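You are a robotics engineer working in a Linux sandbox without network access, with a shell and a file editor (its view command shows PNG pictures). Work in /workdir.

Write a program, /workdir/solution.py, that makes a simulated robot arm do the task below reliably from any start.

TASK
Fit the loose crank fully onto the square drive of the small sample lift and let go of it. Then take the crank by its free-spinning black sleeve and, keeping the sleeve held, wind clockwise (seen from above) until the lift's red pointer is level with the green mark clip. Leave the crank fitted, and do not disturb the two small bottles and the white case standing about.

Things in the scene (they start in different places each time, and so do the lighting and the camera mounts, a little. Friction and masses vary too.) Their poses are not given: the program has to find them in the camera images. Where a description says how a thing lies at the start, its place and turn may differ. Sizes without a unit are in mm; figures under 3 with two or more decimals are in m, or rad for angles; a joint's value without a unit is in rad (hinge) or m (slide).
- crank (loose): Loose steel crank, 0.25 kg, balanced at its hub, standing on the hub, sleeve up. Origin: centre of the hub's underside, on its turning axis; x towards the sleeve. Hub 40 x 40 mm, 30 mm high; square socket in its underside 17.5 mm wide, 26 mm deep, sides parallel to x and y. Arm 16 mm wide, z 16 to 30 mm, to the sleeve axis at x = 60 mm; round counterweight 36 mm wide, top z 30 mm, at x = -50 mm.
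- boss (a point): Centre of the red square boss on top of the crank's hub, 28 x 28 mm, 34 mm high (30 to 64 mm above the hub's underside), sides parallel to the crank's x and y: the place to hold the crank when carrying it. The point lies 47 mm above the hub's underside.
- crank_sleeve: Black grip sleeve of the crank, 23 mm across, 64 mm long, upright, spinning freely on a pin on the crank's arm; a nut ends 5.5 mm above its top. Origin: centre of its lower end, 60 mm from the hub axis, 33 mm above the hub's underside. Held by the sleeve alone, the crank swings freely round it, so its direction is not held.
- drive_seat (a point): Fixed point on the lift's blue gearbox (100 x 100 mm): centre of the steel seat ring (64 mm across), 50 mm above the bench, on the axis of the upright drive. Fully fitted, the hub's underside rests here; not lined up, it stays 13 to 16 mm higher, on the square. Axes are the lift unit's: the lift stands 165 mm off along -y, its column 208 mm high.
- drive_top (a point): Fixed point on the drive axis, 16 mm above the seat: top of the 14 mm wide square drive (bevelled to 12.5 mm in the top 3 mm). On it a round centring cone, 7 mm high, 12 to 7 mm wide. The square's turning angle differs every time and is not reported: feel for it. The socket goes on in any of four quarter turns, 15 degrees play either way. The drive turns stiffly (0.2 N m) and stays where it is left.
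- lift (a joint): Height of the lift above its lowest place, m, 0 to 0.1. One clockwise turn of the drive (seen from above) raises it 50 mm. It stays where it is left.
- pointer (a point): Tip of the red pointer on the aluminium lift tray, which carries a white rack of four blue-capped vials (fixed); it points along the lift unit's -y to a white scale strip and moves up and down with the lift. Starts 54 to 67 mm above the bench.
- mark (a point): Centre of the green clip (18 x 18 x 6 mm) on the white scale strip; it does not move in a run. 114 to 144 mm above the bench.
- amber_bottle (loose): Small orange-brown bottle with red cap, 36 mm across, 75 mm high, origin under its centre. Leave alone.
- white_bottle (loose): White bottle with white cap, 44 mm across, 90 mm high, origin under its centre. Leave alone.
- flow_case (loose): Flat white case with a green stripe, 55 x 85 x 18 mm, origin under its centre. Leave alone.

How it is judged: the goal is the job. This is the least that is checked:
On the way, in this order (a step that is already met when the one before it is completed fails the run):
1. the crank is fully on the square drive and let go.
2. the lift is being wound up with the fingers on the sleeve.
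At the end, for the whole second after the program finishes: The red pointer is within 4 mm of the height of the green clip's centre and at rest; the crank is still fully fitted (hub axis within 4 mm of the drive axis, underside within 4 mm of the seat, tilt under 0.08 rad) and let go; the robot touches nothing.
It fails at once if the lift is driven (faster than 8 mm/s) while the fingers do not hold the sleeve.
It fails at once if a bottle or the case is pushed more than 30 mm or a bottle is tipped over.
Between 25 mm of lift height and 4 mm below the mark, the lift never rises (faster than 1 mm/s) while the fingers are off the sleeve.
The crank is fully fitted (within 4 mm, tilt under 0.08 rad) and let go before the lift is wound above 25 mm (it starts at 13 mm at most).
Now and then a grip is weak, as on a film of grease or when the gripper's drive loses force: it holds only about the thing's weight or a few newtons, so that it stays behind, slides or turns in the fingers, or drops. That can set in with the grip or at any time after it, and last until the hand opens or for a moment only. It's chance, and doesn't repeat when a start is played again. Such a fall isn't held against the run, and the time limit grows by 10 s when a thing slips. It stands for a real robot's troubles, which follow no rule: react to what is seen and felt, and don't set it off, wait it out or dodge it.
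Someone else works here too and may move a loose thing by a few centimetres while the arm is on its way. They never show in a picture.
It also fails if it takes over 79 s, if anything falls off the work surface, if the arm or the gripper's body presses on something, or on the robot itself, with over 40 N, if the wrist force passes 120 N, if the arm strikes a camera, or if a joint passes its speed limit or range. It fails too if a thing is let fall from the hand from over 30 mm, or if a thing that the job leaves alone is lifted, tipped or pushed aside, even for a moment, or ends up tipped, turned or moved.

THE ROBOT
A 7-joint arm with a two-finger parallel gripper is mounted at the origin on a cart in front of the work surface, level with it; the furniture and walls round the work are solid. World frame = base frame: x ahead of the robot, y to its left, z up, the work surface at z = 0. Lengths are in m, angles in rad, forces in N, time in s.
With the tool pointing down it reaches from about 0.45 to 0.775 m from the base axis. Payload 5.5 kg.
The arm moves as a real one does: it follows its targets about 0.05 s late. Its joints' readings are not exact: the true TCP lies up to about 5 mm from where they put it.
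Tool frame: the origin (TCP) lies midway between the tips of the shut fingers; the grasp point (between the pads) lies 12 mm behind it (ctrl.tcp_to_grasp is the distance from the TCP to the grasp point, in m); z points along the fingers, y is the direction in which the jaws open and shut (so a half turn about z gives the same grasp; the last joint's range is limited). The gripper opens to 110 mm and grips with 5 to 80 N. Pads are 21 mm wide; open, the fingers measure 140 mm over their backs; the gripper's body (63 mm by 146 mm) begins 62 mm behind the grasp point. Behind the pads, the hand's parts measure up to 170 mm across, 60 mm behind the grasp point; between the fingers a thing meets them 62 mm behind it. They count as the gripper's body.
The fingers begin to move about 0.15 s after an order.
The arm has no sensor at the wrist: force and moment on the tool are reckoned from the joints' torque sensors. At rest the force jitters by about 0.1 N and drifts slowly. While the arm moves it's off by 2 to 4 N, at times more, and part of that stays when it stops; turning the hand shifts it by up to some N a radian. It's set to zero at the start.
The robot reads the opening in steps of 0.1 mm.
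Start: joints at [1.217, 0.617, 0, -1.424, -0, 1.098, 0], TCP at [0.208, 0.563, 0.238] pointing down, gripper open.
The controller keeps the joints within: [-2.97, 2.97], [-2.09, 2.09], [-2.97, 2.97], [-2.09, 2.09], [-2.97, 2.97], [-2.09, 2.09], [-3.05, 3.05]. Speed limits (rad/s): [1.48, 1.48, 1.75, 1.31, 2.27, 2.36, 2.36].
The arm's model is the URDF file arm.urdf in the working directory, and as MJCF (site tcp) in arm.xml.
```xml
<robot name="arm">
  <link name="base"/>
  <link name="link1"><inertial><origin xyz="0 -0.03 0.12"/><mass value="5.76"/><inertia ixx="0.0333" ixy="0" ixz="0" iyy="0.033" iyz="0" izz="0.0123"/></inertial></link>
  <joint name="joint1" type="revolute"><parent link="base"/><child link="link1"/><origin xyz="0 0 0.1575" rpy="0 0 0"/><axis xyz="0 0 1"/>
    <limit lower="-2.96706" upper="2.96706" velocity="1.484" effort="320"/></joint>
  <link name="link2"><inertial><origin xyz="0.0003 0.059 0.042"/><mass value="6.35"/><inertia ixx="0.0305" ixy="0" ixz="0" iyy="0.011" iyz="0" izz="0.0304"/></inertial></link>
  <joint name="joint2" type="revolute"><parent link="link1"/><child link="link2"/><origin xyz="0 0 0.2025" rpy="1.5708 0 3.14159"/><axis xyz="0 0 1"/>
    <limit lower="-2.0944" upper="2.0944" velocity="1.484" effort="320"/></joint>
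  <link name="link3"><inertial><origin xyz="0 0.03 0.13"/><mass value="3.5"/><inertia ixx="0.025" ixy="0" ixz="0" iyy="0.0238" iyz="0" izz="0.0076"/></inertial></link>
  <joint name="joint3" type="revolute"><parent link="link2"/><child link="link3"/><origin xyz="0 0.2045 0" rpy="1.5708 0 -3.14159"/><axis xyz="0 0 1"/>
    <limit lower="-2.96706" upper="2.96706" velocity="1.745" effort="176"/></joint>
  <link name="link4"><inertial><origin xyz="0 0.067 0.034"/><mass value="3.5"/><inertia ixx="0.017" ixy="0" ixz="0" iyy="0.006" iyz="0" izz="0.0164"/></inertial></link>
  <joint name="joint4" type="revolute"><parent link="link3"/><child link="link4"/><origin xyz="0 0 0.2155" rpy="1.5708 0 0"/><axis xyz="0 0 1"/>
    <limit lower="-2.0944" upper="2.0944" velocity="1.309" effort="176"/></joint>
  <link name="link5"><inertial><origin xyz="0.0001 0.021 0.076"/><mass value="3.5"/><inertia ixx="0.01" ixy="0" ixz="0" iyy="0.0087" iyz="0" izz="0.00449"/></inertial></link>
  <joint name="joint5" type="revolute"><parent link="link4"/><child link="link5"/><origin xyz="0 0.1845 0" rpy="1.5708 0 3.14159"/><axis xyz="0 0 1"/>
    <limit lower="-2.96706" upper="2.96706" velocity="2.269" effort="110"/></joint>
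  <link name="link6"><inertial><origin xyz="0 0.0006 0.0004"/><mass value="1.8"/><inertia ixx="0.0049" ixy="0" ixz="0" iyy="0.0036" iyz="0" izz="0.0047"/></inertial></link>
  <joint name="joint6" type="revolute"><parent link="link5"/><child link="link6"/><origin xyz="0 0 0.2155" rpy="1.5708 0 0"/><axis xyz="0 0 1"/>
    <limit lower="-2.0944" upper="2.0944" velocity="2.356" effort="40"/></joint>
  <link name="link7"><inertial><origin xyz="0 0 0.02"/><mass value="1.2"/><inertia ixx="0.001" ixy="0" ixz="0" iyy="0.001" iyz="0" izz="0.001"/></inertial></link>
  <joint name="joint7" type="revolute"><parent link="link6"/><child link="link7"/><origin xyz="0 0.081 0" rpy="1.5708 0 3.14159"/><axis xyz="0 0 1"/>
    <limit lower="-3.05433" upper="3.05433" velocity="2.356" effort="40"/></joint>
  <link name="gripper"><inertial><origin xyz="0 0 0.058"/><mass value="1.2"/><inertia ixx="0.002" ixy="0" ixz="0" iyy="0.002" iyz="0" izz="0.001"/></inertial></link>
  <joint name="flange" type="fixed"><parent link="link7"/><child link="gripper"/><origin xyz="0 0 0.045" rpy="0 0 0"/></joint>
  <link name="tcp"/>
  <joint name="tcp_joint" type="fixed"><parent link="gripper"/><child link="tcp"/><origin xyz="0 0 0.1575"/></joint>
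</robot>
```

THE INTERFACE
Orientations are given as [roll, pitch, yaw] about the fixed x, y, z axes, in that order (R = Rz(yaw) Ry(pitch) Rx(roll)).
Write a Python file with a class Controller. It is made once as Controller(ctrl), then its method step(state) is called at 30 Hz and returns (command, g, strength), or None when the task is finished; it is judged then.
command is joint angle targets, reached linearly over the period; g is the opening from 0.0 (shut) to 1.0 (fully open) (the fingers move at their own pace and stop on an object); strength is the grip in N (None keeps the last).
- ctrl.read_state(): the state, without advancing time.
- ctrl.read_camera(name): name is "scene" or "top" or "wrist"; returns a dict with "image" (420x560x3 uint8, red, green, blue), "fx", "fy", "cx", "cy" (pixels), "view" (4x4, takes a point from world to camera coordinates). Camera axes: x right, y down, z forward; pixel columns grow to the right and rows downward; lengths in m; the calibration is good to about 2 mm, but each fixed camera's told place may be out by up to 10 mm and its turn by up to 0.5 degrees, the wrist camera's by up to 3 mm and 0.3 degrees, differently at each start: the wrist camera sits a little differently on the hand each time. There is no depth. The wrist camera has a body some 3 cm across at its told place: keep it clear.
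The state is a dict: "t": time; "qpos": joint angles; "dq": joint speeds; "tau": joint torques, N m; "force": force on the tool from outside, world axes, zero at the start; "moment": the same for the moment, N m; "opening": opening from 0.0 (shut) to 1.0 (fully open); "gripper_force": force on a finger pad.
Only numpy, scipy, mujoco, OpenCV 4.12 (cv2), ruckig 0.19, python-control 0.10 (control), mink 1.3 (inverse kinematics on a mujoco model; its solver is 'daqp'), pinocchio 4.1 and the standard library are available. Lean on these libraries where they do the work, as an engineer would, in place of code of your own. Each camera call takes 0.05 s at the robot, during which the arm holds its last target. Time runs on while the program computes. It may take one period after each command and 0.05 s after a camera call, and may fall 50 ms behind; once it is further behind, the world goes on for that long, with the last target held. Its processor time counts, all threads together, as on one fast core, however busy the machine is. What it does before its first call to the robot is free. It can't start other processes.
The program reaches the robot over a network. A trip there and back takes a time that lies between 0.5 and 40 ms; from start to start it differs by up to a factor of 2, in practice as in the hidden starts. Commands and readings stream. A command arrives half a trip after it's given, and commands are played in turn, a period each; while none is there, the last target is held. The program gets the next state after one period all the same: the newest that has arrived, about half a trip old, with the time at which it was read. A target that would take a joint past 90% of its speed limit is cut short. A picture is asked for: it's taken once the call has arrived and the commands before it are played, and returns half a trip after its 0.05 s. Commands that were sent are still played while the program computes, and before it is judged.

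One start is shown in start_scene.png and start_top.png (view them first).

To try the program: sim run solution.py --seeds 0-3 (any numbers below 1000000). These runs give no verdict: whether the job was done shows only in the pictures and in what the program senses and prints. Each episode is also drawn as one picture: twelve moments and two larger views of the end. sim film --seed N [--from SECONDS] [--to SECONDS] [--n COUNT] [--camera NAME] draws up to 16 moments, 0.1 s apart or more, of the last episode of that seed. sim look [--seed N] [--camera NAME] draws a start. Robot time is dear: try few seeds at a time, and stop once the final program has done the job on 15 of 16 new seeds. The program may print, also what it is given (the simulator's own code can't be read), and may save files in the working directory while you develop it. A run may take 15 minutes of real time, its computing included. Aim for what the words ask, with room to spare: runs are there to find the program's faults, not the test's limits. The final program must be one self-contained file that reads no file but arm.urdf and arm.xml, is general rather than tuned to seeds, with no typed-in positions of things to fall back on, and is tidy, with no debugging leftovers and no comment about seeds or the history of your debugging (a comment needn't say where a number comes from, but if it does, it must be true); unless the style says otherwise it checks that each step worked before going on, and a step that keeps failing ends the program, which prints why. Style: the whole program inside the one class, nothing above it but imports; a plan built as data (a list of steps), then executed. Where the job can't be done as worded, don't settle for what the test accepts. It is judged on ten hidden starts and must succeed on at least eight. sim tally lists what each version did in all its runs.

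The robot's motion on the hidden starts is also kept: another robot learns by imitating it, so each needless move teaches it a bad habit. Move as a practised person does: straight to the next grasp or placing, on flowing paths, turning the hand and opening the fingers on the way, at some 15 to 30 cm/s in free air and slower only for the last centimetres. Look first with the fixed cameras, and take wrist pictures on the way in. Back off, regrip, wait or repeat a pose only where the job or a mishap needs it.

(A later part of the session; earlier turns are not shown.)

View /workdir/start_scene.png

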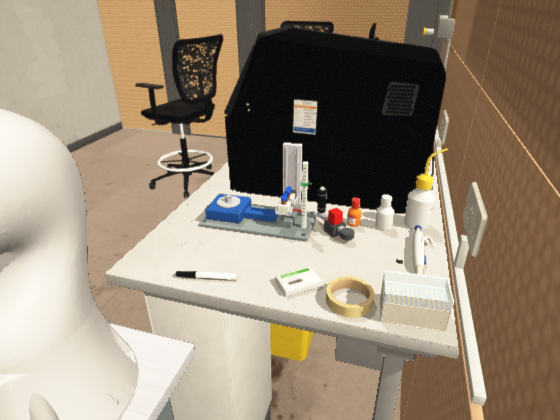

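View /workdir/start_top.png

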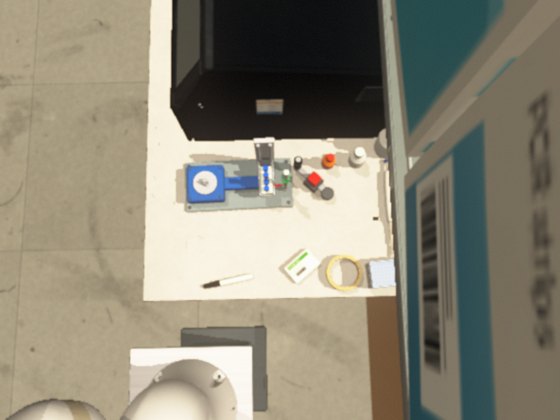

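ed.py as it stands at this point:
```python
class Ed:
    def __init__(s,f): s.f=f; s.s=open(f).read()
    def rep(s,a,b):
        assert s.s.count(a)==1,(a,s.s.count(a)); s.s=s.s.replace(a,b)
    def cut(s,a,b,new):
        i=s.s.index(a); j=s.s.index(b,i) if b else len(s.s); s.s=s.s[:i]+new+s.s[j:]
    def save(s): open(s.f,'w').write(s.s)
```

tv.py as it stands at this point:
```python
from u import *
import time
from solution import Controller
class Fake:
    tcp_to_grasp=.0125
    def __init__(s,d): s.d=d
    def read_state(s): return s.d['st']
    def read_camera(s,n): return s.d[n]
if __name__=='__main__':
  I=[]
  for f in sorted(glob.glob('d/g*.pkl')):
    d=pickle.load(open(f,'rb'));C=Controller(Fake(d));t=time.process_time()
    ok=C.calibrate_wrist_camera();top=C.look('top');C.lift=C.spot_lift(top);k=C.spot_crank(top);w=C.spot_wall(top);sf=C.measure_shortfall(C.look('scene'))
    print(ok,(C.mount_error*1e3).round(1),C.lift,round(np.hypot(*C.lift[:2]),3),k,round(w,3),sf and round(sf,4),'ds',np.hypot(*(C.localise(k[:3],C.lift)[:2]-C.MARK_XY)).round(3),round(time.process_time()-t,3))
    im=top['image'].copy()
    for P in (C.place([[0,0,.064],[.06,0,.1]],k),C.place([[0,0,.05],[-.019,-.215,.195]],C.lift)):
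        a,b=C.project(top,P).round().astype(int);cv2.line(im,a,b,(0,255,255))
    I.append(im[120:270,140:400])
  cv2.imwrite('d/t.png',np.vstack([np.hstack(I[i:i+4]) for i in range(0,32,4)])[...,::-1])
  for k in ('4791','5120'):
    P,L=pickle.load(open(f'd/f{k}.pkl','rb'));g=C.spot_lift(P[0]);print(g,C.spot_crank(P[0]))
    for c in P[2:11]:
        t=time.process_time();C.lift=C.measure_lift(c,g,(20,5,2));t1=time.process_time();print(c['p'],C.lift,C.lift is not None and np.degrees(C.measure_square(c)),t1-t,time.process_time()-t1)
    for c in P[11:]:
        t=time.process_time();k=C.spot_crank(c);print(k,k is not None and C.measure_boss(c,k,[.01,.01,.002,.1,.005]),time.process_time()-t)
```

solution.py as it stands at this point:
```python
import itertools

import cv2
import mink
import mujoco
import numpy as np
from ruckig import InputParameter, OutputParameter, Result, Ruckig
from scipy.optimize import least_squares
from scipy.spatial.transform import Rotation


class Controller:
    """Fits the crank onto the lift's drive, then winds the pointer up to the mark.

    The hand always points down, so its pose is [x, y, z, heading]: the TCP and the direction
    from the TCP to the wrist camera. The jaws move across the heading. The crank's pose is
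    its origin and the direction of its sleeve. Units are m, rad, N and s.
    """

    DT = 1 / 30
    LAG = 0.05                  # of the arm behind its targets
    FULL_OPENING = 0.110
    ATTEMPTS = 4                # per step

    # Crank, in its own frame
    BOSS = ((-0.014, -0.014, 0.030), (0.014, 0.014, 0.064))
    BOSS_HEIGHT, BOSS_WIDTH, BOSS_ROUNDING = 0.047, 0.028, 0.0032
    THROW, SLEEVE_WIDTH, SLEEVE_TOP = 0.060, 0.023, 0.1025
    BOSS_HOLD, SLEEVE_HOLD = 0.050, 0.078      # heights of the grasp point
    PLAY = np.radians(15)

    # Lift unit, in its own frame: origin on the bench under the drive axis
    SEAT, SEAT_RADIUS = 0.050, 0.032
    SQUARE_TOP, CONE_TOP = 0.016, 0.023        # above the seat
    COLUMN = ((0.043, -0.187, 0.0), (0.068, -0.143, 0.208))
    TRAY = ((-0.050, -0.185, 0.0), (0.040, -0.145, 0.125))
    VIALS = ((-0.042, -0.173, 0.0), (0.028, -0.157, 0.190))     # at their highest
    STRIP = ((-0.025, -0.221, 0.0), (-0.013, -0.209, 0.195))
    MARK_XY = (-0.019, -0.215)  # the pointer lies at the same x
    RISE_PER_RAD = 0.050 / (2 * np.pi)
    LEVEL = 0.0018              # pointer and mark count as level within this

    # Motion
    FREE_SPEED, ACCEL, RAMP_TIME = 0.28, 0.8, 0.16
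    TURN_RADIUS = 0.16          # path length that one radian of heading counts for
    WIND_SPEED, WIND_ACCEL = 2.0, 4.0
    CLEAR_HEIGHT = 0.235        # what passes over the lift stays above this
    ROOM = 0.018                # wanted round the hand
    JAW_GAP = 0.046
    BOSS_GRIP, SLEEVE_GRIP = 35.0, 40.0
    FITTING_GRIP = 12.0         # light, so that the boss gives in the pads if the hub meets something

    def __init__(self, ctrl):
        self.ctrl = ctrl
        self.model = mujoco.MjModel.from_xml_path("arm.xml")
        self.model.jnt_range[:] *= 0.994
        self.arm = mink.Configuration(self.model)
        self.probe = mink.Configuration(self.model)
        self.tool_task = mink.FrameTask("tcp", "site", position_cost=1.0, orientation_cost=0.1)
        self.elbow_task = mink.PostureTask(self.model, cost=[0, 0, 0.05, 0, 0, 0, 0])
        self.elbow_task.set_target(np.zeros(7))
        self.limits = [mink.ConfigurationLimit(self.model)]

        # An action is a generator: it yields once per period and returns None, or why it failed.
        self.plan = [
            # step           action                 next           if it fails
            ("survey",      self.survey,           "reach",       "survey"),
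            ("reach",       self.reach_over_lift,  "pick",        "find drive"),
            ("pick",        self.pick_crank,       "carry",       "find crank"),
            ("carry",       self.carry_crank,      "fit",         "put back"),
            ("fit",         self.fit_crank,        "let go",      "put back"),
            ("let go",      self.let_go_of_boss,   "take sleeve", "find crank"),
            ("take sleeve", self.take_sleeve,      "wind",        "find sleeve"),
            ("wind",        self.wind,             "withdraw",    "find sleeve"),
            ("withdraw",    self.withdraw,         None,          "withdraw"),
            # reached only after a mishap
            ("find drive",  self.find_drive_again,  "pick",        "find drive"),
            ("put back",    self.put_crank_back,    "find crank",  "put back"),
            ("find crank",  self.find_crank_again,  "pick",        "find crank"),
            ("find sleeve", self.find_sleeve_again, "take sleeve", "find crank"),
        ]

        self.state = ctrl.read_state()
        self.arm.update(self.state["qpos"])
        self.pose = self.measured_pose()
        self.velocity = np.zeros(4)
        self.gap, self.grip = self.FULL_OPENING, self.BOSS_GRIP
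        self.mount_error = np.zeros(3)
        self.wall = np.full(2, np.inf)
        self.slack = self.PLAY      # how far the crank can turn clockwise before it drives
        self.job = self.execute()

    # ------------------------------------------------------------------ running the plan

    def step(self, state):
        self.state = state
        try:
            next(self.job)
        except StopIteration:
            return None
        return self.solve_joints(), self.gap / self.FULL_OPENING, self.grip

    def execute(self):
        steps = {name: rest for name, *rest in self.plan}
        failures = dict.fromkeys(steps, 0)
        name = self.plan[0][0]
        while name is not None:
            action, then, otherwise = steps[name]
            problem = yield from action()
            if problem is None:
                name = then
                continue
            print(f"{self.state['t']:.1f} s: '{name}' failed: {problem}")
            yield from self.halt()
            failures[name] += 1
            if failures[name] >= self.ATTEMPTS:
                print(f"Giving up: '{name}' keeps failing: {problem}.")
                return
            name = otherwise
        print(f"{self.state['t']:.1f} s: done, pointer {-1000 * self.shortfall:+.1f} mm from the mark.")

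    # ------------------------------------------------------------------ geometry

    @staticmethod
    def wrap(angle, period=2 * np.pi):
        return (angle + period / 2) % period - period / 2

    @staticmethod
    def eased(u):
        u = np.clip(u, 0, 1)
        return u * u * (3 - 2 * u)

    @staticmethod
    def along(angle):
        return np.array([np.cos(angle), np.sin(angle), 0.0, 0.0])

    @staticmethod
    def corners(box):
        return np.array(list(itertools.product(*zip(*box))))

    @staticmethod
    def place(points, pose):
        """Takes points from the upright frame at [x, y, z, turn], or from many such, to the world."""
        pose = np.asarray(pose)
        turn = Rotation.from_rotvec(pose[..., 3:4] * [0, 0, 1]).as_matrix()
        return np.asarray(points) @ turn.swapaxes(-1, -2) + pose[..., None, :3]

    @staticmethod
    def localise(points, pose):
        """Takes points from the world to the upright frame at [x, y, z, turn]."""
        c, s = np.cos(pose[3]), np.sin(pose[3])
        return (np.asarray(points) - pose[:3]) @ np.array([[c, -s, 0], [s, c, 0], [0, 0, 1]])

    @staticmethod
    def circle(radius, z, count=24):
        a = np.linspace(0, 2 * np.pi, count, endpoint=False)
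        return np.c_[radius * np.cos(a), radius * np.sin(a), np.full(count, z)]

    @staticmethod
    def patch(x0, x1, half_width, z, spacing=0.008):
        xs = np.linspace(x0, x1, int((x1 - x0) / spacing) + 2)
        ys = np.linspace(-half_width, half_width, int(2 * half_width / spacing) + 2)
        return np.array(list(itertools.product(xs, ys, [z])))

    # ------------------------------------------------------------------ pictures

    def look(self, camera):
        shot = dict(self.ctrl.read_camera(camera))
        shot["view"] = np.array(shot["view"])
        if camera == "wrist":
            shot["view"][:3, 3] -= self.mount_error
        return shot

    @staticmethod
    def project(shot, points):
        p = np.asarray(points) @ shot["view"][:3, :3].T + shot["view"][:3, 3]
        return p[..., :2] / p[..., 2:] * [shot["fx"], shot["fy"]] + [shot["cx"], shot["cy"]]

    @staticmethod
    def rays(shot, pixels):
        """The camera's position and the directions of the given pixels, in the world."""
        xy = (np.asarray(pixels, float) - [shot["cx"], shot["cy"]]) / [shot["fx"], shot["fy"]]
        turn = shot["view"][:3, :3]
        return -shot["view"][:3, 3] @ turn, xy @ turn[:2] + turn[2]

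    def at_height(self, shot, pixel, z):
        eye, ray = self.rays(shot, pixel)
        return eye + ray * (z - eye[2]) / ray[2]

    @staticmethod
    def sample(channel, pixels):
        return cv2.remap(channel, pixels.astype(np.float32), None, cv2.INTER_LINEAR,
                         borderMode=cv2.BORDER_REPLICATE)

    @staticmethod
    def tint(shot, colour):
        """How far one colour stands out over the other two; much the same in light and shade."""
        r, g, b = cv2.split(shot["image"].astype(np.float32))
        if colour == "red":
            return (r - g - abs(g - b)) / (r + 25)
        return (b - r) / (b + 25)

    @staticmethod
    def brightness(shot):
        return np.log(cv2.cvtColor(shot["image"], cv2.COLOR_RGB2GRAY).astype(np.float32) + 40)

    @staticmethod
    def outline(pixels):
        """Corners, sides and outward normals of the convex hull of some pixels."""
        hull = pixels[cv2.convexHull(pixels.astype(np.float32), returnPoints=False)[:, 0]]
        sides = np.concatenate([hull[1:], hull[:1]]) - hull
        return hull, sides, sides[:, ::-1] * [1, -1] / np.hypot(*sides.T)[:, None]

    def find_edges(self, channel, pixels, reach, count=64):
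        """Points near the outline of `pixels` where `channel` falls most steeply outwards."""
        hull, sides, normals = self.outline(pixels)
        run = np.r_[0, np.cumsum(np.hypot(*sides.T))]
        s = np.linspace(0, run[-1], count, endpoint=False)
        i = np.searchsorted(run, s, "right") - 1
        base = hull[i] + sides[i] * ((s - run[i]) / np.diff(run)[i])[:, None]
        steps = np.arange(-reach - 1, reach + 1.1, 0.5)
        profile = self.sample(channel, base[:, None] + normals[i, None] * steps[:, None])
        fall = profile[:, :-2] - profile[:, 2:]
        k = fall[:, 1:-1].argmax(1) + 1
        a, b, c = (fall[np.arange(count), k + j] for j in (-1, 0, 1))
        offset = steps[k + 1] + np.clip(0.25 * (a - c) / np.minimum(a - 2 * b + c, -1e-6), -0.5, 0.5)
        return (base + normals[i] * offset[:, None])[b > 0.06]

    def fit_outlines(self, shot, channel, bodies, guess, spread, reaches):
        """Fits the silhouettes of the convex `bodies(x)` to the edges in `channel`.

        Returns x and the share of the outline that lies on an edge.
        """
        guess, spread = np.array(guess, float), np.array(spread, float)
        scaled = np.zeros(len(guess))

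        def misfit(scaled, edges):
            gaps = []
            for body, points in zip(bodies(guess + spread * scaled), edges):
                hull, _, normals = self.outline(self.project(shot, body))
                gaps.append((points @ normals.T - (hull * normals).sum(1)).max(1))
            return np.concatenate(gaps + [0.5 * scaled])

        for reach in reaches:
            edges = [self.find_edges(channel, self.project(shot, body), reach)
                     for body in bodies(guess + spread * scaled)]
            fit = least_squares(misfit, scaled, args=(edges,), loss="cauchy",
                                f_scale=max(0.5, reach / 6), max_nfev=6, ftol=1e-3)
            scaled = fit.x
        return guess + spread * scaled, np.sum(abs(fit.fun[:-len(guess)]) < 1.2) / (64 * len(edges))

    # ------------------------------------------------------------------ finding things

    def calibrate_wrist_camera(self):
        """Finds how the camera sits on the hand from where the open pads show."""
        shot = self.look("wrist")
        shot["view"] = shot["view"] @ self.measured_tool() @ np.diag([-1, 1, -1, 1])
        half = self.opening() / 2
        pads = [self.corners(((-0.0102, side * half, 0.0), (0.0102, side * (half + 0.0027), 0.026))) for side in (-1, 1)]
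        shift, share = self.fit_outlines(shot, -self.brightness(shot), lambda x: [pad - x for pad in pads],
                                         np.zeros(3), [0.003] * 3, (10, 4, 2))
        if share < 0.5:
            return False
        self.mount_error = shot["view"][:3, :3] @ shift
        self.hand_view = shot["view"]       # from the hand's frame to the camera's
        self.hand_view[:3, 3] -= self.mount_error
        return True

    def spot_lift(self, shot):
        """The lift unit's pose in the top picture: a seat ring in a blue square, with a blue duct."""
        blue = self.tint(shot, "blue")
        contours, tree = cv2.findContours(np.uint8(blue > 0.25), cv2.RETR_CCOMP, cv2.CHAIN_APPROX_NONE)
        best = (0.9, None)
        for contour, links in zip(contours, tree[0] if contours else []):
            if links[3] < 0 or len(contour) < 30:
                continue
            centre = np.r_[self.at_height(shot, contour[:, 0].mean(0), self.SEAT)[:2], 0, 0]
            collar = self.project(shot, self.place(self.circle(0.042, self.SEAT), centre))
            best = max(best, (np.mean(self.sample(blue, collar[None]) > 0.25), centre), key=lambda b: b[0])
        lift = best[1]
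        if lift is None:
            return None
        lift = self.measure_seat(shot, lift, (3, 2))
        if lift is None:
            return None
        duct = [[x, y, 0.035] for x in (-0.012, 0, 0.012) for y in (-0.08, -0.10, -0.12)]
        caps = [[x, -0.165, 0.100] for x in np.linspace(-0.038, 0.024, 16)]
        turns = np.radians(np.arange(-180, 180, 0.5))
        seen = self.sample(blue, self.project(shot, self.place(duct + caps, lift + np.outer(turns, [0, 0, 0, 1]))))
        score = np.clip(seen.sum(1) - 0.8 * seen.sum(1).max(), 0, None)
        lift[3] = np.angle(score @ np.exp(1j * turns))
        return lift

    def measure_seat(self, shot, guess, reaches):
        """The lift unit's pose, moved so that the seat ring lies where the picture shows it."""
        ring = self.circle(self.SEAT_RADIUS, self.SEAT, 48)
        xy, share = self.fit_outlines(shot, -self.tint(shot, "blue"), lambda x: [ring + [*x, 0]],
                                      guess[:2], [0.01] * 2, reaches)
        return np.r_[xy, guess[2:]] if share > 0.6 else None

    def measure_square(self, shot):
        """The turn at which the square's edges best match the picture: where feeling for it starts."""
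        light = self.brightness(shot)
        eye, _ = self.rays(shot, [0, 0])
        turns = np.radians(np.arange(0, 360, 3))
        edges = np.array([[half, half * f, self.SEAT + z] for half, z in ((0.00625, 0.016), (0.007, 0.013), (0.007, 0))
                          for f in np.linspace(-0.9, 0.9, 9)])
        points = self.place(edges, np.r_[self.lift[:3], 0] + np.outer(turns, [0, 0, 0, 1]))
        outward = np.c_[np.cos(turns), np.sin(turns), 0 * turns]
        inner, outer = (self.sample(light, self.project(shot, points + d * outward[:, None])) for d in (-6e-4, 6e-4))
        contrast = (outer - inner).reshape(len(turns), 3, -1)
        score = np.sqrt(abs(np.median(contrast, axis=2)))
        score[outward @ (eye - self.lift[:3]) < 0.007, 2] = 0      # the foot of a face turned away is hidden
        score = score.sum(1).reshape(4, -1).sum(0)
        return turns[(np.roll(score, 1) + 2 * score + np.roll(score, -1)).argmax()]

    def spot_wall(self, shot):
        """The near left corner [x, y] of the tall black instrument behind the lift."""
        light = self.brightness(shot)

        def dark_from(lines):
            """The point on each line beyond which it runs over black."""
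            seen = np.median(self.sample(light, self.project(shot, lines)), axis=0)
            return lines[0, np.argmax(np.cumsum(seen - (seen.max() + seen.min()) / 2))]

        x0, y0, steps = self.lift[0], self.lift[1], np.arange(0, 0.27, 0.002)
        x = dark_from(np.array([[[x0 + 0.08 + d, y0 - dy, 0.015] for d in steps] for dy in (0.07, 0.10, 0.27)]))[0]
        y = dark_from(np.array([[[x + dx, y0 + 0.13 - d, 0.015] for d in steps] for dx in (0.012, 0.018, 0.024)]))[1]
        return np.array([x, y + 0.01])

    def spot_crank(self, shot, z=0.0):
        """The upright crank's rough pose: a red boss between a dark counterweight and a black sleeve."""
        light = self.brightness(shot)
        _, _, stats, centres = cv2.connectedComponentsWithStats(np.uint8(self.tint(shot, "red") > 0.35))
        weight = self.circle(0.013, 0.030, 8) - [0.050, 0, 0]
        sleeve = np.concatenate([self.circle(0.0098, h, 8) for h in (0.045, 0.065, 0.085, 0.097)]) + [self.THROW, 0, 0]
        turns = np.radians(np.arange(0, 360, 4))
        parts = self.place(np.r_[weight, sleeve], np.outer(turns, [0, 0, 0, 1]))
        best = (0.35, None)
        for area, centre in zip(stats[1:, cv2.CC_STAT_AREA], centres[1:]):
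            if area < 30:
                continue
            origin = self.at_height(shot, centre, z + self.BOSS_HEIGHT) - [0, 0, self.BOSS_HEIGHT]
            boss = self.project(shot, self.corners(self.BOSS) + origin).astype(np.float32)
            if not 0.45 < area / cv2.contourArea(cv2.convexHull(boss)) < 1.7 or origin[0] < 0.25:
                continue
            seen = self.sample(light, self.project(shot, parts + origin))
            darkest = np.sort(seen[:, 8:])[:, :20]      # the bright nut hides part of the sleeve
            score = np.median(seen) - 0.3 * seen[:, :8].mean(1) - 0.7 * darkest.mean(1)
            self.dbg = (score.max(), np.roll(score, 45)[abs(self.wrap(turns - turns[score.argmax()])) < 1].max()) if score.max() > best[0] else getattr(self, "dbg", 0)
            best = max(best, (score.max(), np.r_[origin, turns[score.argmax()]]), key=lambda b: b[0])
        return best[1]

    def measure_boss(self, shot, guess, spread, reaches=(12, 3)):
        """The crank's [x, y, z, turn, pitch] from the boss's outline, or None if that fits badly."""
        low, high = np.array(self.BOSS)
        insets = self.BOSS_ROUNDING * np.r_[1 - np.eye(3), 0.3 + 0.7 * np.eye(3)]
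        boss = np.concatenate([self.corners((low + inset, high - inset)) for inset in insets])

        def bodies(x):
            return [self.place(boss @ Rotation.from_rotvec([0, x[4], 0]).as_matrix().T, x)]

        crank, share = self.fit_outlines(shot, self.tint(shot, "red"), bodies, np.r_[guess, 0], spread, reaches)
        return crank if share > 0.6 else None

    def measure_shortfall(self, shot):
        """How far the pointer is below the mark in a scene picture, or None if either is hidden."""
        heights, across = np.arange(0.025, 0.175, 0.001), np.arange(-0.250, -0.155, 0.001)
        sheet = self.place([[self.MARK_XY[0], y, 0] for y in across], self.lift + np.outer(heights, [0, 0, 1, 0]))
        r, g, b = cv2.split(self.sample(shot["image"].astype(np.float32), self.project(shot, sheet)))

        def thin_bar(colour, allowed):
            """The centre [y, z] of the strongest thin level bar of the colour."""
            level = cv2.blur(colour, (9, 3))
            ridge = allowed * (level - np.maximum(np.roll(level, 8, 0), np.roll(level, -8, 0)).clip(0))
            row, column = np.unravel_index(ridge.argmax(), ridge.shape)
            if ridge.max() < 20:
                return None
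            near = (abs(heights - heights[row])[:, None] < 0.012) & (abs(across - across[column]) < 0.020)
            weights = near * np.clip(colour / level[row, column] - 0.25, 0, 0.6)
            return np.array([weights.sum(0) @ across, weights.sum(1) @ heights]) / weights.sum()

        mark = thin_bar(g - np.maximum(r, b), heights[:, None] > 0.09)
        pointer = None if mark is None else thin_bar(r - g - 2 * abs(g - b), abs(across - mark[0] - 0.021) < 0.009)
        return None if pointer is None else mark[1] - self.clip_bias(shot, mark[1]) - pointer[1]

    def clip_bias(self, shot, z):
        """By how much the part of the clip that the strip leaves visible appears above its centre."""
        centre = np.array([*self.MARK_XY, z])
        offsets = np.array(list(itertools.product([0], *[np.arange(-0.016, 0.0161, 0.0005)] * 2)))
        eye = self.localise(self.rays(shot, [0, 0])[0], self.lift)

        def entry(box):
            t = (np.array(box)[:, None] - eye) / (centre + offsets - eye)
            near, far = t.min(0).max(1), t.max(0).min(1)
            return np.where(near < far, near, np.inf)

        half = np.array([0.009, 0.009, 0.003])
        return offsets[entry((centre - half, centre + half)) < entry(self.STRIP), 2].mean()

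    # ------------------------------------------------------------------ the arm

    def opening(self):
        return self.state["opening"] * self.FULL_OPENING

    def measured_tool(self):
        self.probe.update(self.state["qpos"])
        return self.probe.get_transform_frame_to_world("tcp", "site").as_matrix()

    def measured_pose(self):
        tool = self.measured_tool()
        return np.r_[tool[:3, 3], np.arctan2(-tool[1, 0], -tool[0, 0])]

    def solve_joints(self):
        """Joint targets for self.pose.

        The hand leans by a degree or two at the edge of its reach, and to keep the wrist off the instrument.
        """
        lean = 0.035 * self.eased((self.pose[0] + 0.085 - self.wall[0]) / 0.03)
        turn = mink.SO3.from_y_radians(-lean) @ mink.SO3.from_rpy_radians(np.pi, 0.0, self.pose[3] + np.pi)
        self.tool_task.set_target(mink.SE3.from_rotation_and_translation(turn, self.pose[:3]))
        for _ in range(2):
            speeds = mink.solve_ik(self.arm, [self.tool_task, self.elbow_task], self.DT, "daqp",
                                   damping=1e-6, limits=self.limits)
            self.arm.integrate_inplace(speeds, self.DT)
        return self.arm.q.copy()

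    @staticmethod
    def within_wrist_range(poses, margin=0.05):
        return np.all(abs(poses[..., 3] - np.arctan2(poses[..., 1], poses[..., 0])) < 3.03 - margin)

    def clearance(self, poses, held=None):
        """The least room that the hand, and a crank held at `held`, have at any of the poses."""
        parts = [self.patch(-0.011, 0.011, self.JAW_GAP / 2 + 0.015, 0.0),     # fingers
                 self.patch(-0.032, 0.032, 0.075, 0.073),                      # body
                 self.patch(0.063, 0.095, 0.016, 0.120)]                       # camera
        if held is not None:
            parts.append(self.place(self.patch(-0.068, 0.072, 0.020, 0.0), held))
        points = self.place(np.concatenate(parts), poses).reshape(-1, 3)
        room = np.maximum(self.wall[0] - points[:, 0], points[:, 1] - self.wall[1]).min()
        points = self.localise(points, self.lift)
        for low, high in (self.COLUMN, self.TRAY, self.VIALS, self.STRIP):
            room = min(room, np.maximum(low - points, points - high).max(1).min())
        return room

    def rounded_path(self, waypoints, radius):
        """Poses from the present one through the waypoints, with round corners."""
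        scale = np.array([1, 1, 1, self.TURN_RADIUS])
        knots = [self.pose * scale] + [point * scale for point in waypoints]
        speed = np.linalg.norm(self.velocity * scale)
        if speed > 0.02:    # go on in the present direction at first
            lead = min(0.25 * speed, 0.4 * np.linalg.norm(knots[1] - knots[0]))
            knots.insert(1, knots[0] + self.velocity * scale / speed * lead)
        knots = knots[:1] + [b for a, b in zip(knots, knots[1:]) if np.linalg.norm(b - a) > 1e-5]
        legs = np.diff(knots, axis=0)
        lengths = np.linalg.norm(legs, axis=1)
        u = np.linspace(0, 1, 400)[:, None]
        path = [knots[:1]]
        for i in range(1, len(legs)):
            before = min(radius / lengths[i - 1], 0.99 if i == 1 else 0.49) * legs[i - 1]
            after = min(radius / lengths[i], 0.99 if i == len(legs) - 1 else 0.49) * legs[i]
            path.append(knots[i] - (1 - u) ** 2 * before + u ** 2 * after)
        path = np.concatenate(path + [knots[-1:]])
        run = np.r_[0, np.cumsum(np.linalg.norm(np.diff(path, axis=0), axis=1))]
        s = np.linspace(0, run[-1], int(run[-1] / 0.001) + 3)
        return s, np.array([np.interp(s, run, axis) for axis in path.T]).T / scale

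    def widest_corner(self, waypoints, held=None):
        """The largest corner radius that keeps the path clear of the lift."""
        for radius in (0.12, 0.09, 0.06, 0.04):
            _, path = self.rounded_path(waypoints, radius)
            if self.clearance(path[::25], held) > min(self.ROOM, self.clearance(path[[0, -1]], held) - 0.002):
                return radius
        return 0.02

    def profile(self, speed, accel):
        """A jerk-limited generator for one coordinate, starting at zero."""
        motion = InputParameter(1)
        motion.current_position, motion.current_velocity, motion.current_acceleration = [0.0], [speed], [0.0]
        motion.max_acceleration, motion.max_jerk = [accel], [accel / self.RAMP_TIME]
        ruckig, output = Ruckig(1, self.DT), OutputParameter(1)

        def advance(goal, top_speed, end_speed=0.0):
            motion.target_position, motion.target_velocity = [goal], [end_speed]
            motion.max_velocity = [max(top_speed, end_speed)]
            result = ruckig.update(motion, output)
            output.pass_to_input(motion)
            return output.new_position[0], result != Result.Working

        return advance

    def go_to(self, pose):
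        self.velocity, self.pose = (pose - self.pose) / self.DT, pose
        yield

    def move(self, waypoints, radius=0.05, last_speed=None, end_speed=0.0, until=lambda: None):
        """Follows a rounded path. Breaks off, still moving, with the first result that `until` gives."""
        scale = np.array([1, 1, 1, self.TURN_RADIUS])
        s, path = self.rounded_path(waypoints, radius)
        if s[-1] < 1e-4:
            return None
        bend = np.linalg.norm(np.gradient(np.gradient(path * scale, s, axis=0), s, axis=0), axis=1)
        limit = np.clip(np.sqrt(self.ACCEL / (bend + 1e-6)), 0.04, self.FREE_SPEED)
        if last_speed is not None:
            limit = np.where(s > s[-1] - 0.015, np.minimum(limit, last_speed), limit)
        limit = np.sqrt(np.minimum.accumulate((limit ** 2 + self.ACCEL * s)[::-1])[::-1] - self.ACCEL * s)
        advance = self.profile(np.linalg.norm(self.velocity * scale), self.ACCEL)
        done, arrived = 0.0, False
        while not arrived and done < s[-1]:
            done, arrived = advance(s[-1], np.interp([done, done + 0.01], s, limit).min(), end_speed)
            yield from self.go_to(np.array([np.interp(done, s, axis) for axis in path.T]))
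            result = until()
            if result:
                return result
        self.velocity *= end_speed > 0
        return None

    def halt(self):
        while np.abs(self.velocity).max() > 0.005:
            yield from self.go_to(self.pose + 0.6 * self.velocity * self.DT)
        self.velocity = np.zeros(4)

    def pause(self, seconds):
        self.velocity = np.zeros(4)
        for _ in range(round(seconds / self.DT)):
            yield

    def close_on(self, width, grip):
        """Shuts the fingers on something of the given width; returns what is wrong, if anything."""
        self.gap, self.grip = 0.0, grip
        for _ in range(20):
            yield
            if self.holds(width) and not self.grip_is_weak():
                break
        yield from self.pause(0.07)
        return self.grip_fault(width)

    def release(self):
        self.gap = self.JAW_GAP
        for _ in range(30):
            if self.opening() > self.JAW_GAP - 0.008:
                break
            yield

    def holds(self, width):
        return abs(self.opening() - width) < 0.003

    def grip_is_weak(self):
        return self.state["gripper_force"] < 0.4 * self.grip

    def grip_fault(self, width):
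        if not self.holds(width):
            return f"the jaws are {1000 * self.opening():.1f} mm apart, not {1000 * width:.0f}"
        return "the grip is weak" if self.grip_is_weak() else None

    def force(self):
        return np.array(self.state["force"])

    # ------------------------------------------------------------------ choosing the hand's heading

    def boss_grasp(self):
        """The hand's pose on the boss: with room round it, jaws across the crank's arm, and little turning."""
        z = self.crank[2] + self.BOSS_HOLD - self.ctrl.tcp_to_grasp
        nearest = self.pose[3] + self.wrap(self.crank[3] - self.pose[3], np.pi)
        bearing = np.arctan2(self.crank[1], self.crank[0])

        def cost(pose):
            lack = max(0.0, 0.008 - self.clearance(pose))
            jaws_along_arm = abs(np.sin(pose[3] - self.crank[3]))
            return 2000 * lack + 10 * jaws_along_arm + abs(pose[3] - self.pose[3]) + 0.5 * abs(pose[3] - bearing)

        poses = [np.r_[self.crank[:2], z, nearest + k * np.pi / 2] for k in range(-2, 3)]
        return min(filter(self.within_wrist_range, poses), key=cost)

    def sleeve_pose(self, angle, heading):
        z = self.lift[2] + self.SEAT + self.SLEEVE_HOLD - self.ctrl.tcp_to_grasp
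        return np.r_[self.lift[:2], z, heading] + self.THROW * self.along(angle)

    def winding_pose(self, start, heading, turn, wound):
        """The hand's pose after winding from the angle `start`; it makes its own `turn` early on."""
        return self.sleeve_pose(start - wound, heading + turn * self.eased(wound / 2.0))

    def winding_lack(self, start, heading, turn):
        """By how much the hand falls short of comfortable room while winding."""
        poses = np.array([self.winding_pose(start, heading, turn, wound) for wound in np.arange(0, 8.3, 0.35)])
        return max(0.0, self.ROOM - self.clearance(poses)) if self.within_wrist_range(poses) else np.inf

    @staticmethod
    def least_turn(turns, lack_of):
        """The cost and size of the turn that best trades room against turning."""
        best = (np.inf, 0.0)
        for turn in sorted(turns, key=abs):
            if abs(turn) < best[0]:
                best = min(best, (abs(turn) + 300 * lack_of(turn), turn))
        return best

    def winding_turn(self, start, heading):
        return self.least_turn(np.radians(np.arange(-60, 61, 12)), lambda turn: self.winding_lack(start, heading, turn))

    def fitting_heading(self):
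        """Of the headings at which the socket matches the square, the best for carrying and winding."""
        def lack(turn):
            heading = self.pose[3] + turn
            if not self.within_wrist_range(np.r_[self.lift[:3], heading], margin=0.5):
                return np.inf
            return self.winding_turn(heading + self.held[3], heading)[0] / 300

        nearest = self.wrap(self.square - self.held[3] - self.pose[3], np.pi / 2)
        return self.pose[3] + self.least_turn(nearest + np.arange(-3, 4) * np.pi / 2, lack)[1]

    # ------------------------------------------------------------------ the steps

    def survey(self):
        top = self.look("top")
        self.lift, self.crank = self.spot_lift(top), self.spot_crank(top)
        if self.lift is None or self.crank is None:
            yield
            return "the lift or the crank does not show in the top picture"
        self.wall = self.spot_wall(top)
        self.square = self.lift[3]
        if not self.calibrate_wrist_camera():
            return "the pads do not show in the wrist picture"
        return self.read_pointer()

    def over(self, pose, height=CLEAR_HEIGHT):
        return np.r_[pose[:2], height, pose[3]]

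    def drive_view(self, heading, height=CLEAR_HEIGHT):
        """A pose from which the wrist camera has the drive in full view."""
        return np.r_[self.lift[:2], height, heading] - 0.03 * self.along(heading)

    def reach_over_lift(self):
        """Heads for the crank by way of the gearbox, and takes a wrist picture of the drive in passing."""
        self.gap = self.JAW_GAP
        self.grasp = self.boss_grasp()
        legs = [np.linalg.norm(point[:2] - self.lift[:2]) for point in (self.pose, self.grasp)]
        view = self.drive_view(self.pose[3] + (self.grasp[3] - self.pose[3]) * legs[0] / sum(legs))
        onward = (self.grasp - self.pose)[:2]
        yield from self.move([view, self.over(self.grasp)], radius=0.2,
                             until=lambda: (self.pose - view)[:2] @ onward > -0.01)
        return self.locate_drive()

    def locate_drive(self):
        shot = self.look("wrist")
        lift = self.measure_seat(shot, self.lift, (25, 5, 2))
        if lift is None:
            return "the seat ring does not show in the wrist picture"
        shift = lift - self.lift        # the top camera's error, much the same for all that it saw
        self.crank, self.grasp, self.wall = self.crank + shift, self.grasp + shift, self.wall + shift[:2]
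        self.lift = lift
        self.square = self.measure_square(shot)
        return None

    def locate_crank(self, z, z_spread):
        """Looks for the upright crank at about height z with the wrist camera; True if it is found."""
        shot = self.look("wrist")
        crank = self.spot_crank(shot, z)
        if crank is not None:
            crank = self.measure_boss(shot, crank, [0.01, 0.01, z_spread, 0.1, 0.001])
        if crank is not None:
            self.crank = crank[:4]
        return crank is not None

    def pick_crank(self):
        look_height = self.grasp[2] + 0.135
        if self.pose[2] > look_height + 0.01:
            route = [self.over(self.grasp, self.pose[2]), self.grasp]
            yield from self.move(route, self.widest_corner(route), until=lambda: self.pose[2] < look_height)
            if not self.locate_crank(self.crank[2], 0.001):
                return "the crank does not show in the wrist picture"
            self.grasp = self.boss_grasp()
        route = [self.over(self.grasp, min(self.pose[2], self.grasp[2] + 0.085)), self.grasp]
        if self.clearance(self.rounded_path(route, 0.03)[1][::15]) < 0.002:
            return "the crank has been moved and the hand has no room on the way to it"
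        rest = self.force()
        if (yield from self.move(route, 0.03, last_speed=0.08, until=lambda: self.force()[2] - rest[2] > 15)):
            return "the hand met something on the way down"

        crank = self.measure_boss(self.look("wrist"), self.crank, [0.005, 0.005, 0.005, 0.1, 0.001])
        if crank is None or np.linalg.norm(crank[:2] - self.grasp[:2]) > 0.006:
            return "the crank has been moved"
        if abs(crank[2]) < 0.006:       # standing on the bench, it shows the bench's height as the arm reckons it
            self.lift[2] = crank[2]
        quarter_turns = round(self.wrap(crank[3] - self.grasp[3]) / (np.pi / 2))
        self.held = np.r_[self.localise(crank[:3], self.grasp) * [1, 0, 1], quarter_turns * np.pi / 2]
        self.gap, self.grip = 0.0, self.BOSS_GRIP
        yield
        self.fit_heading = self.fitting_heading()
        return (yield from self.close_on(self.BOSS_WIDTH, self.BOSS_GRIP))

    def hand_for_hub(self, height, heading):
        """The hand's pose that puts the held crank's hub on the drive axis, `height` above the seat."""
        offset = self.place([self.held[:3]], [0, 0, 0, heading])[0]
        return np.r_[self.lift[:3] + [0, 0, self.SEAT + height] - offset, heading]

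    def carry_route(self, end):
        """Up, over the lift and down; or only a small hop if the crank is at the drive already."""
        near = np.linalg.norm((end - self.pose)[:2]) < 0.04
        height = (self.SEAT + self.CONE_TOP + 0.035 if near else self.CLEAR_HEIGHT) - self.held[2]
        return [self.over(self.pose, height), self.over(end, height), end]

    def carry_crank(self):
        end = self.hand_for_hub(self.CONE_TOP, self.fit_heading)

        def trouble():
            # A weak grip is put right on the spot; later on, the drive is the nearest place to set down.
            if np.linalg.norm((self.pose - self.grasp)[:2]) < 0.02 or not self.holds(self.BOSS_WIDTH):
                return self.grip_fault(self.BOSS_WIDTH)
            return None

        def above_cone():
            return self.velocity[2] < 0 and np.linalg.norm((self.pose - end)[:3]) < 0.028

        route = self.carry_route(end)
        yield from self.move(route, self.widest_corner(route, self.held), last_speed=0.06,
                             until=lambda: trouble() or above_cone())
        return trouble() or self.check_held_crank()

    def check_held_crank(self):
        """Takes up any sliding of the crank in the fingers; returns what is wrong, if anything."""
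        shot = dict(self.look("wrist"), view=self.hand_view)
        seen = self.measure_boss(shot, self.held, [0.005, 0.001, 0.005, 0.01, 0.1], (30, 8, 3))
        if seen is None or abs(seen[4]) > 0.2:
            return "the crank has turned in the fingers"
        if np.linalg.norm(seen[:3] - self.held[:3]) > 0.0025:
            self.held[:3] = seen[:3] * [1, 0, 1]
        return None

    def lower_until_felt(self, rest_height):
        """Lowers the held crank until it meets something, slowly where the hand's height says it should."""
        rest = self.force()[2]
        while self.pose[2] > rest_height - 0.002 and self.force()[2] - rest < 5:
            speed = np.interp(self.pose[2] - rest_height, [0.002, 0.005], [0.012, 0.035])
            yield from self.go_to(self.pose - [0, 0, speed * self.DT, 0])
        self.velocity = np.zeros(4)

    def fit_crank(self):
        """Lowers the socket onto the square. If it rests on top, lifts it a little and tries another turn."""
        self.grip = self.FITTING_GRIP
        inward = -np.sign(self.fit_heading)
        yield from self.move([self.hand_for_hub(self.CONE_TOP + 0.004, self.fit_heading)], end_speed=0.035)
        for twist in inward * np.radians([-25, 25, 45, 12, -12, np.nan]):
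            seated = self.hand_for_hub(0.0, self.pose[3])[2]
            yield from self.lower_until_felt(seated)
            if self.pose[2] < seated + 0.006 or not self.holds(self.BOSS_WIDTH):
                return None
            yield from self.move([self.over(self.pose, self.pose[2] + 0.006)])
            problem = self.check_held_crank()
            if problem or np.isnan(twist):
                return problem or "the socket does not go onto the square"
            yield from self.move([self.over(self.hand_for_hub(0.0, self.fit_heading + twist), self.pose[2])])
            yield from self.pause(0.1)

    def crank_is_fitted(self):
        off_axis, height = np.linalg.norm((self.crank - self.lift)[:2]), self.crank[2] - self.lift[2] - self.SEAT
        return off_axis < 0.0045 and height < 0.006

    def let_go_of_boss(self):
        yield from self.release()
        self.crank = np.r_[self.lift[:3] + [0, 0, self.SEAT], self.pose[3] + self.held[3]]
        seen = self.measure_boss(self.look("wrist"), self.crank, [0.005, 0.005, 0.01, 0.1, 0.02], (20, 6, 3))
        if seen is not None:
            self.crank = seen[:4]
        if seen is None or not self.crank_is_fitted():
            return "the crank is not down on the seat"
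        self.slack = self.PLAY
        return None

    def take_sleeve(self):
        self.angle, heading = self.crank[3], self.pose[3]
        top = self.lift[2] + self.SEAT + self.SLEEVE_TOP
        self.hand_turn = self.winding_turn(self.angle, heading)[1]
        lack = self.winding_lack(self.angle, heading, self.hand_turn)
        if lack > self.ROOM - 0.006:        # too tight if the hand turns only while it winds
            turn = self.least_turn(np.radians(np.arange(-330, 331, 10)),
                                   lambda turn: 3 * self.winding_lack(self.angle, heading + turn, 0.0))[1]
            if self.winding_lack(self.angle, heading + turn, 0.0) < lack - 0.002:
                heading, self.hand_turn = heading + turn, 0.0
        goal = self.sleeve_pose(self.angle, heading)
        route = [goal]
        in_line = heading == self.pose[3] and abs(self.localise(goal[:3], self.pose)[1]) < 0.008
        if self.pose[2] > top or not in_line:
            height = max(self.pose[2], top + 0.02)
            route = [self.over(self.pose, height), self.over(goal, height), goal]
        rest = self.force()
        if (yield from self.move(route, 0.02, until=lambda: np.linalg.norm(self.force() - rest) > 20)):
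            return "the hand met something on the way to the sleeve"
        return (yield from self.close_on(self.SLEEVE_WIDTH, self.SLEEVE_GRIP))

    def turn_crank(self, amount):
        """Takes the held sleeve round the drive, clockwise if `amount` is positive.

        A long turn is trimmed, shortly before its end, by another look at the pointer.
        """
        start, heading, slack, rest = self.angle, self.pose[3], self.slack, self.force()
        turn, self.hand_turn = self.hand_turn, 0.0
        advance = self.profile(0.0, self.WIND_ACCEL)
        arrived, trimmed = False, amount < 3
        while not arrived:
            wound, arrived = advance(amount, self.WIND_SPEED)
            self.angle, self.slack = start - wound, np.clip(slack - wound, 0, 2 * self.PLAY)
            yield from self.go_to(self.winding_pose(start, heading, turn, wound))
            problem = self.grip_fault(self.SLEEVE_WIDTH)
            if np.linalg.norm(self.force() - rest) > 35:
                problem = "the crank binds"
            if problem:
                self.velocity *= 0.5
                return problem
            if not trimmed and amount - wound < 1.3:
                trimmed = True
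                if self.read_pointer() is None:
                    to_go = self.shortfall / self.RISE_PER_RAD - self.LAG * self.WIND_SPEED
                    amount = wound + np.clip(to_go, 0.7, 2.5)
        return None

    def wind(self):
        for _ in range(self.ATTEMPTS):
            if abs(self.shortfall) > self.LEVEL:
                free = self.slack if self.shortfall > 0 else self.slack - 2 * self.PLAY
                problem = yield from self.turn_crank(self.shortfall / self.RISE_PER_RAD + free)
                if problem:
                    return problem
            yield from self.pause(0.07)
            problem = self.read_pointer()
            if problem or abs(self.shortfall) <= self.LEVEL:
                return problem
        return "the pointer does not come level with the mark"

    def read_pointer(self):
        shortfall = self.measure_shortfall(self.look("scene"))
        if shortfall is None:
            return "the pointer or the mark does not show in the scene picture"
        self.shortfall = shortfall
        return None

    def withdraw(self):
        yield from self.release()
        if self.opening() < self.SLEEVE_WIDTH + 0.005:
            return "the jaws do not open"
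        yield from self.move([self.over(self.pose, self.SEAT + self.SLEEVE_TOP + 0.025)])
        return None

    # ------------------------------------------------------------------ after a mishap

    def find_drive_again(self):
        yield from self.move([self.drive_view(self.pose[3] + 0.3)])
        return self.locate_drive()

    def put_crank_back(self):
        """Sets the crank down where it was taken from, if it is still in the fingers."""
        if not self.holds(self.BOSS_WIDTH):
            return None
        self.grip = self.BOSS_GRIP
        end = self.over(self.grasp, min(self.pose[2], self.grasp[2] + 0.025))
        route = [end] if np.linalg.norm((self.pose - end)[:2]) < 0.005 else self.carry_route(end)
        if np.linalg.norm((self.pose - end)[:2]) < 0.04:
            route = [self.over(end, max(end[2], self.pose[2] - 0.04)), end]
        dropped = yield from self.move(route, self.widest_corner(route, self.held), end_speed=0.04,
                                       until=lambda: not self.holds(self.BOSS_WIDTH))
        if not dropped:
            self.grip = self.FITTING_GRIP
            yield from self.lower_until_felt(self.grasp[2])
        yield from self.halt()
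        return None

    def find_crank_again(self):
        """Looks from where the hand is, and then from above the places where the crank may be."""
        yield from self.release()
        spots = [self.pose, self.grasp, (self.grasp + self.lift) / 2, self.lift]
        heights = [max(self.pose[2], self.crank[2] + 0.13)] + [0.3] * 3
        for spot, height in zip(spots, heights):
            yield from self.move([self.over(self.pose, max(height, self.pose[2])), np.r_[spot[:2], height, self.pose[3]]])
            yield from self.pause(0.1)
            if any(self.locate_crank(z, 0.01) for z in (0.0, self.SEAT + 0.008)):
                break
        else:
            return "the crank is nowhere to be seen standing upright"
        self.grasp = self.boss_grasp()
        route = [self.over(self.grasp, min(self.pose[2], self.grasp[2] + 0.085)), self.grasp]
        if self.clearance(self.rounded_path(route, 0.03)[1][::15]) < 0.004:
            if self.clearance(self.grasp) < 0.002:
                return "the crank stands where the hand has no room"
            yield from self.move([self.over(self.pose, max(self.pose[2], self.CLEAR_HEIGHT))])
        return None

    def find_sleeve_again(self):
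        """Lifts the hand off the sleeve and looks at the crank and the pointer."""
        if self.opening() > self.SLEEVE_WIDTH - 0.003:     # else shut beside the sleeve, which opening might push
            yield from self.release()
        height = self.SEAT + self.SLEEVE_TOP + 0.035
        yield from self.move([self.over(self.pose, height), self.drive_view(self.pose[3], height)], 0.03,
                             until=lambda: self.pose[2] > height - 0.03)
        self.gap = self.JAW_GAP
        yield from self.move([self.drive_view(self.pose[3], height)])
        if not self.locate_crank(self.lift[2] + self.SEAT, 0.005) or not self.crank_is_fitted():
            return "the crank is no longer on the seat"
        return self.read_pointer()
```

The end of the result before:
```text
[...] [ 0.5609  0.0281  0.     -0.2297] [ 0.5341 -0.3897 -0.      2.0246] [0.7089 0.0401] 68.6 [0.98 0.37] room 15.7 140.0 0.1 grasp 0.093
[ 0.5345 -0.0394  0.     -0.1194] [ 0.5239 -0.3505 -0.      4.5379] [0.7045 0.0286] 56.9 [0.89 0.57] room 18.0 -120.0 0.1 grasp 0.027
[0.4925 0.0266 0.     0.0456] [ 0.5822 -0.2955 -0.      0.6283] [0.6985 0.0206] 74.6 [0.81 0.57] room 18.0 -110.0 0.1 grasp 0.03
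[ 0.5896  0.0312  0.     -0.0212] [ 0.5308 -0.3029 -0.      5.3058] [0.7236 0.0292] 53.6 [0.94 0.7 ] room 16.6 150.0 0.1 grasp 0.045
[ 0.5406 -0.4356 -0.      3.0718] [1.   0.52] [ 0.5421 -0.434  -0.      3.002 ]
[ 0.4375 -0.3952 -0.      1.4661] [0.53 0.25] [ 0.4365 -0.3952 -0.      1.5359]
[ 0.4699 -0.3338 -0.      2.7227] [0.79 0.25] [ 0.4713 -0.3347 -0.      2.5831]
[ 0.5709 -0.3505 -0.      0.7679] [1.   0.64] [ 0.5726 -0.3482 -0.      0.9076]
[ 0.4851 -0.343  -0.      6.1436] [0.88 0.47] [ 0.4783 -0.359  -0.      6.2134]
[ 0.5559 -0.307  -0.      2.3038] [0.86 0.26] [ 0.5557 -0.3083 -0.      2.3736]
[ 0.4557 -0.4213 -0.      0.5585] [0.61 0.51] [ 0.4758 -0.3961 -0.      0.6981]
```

```bash
cd /workdir; python - <<'E'
from ed import Ed
e=Ed('solution.py');rep=e.rep
rep("weight = self.circle(0.013, 0.030, 8) - [0.050, 0, 0]","weight = np.r_[self.circle(0.0145, 0.030, 12), self.circle(0.007, 0.030, 4)] - [0.050, 0, 0]")
rep('''            darkest = np.sort(seen[:, 8:])[:, :20]      # the bright nut hides part of the sleeve
            score = np.median(seen) - 0.3 * seen[:, :8].mean(1) - 0.7 * darkest.mean(1)
''','''            disc = np.sort(seen[:, :16])[:, 8:].mean(1)         # dark all over
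            black = np.sort(seen[:, 16:])[:, :24].mean(1)       # but for where the bright nut hides it
            score = np.quantile(seen, 0.8) - 0.55 * disc - 0.45 * black
''')
e.save()
E
cat > tv4.py <<'E'
from tv import *
import os
for f in sorted(glob.glob('d/g*.pkl')):
    d=pickle.load(open(f,'rb'));C=Controller(Fake(d));list(C.survey())
    print(C.crank,np.round(C.dbg,2),round(C.dbg[0]-C.dbg[1],2))
for f in sorted(glob.glob('d/r*.pkl'),key=os.path.getmtime):
    P,L=pickle.load(open(f,'rb'));c=[c for c in P if c['phase']=='pick'][0];print(C.spot_crank(c),np.round(C.dbg,2),c['vars']['crank'])
for k in ('4791','5120'):
    P,L=pickle.load(open(f'd/f{k}.pkl','rb'))
    for c in P[8:]: C.dbg=0;print(C.spot_crank(c),np.round(C.dbg,2))
E
python tv4.py
```

```text
[ 0.5369 -0.4197 -0.      3.0718] [0.66 0.24] 0.42
[ 0.4515 -0.3149 -0.      2.5831] [0.57 0.16] 0.41
[ 0.4871 -0.3495 -0.      0.7679] [0.69 0.41] 0.28
[ 0.4456 -0.3927 -0.      1.4661] [0.69 0.23] 0.45
[ 0.5242 -0.2788 -0.      0.2793] [0.67 0.34] 0.33
[ 0.4355 -0.3022 -0.      3.351 ] [0.6 0.2] 0.4
[ 0.5115 -0.3663 -0.      3.9095] [0.45 0.15] 0.31
[ 0.4803 -0.363  -0.      4.119 ] [0.73 0.29] 0.44
[ 0.5603 -0.3459 -0.      0.7679] [0.77 0.38] 0.39
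[ 0.4725 -0.3286 -0.      2.7227] [0.49 0.15] 0.34
[ 0.5513 -0.2948 -0.      1.7453] [0.71 0.21] 0.5
[ 0.4792 -0.3588 -0.      6.1436] [0.67 0.34] 0.33
[ 0.4864 -0.3876 -0.      0.5585] [0.5  0.25] 0.26
[ 0.5916 -0.2514 -0.      0.5585] [0.76 0.35] 0.41
[ 0.5593 -0.2989 -0.      2.3038] [0.67 0.15] 0.52
[ 0.4961 -0.3571 -0.      2.7925] [0.44 0.1 ] 0.33
[ 0.4667 -0.3835 -0.      2.0944] [0.62 0.16] 0.46
[ 0.599  -0.3866 -0.      2.0246] [0.76 0.21] 0.56
[ 0.5593 -0.34   -0.      4.5379] [0.52 0.27] 0.25
[ 0.5735 -0.3964 -0.      2.0246] [0.62 0.18] 0.45
[ 0.4273 -0.2601 -0.      5.7945] [0.65 0.38] 0.26
[ 0.54   -0.4046 -0.      0.8378] [0.55 0.26] 0.29
[ 0.5517 -0.3407 -0.      0.2793] [0.69 0.34] 0.35
[ 0.4969 -0.384  -0.      2.4435] [0.67 0.27] 0.41
[ 0.5211 -0.2834 -0.      2.1642] [0.5  0.17] 0.33
[ 0.582  -0.2975 -0.      4.468 ] [0.56 0.28] 0.28
[ 0.4643 -0.2775 -0.      6.1436] [0.53 0.25] 0.28
[ 0.5706 -0.2798 -0.      2.7227] [0.64 0.15] 0.49
[ 0.5341 -0.3897 -0.      2.0246] [0.71 0.21] 0.5
[ 0.5239 -0.3505 -0.      4.6077] [0.68 0.28] 0.4
[ 0.5822 -0.2955 -0.      0.5585] [0.69 0.38] 0.31
[ 0.5308 -0.3029 -0.      5.3058] [0.72 0.41] 0.31
[ 0.5406 -0.4356 -0.      3.0718] [0.81 0.42] [ 0.5421 -0.434  -0.      3.002 ]
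[ 0.4375 -0.3952 -0.      1.4661] [0.99 0.46] [ 0.4365 -0.3952 -0.      1.5359]
[ 0.4699 -0.3338 -0.      2.7227] [0.91 0.35] [ 0.4713 -0.3347 -0.      2.5831]
[ 0.5709 -0.3505 -0.      0.7679] [0.83 0.35] [ 0.5726 -0.3482 -0.      0.9076]
[ 0.4851 -0.343  -0.      6.1436] [1.08 0.55] [ 0.4783 -0.359  -0.      6.2134]
[ 0.5559 -0.307  -0.      2.3038] [1.03 0.53] [ 0.5557 -0.3083 -0.      2.3736]
[ 0.4557 -0.4213 -0.      0.5585] [0.83 0.68] [ 0.4758 -0.3961 -0.      0.6981]
[ 0.435  -0.3966 -0.      1.4661] [0.98 0.73]
[ 0.4351 -0.3941 -0.      1.4661] [0.94 0.53]
[ 0.4353 -0.3937 -0.      1.4661] [0.99 0.47]
[ 0.4357 -0.3932 -0.      1.4661] [0.67 0.09]
[ 0.4361 -0.3929 -0.      1.4661] [1.18 0.61]
[ 0.4365 -0.3921 -0.      1.4661] [1.15 0.49]
[ 0.4364 -0.3924 -0.      1.4661] [1.12 0.48]
[ 0.4363 -0.3927 -0.      1.4661] [1.1  0.47]
[ 0.4362 -0.3927 -0.      1.4661] [1.09 0.47]
None 0
None 0
[ 0.5401 -0.4365 -0.      3.1416] [0.65 0.29]
[ 0.5397 -0.4403 -0.      3.2114] [0.49 0.26]
[ 0.5401 -0.4381 -0.      3.2114] [0.47 0.2 ]
[ 0.5406 -0.4354 -0.      3.0718] [0.49 0.14]
[ 0.5401 -0.434  -0.      3.0718] [0.58 0.19]
[ 0.5399 -0.4325 -0.      3.0718] [0.71 0.26]
[ 0.54   -0.4326 -0.      3.0718] [0.71 0.26]
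```

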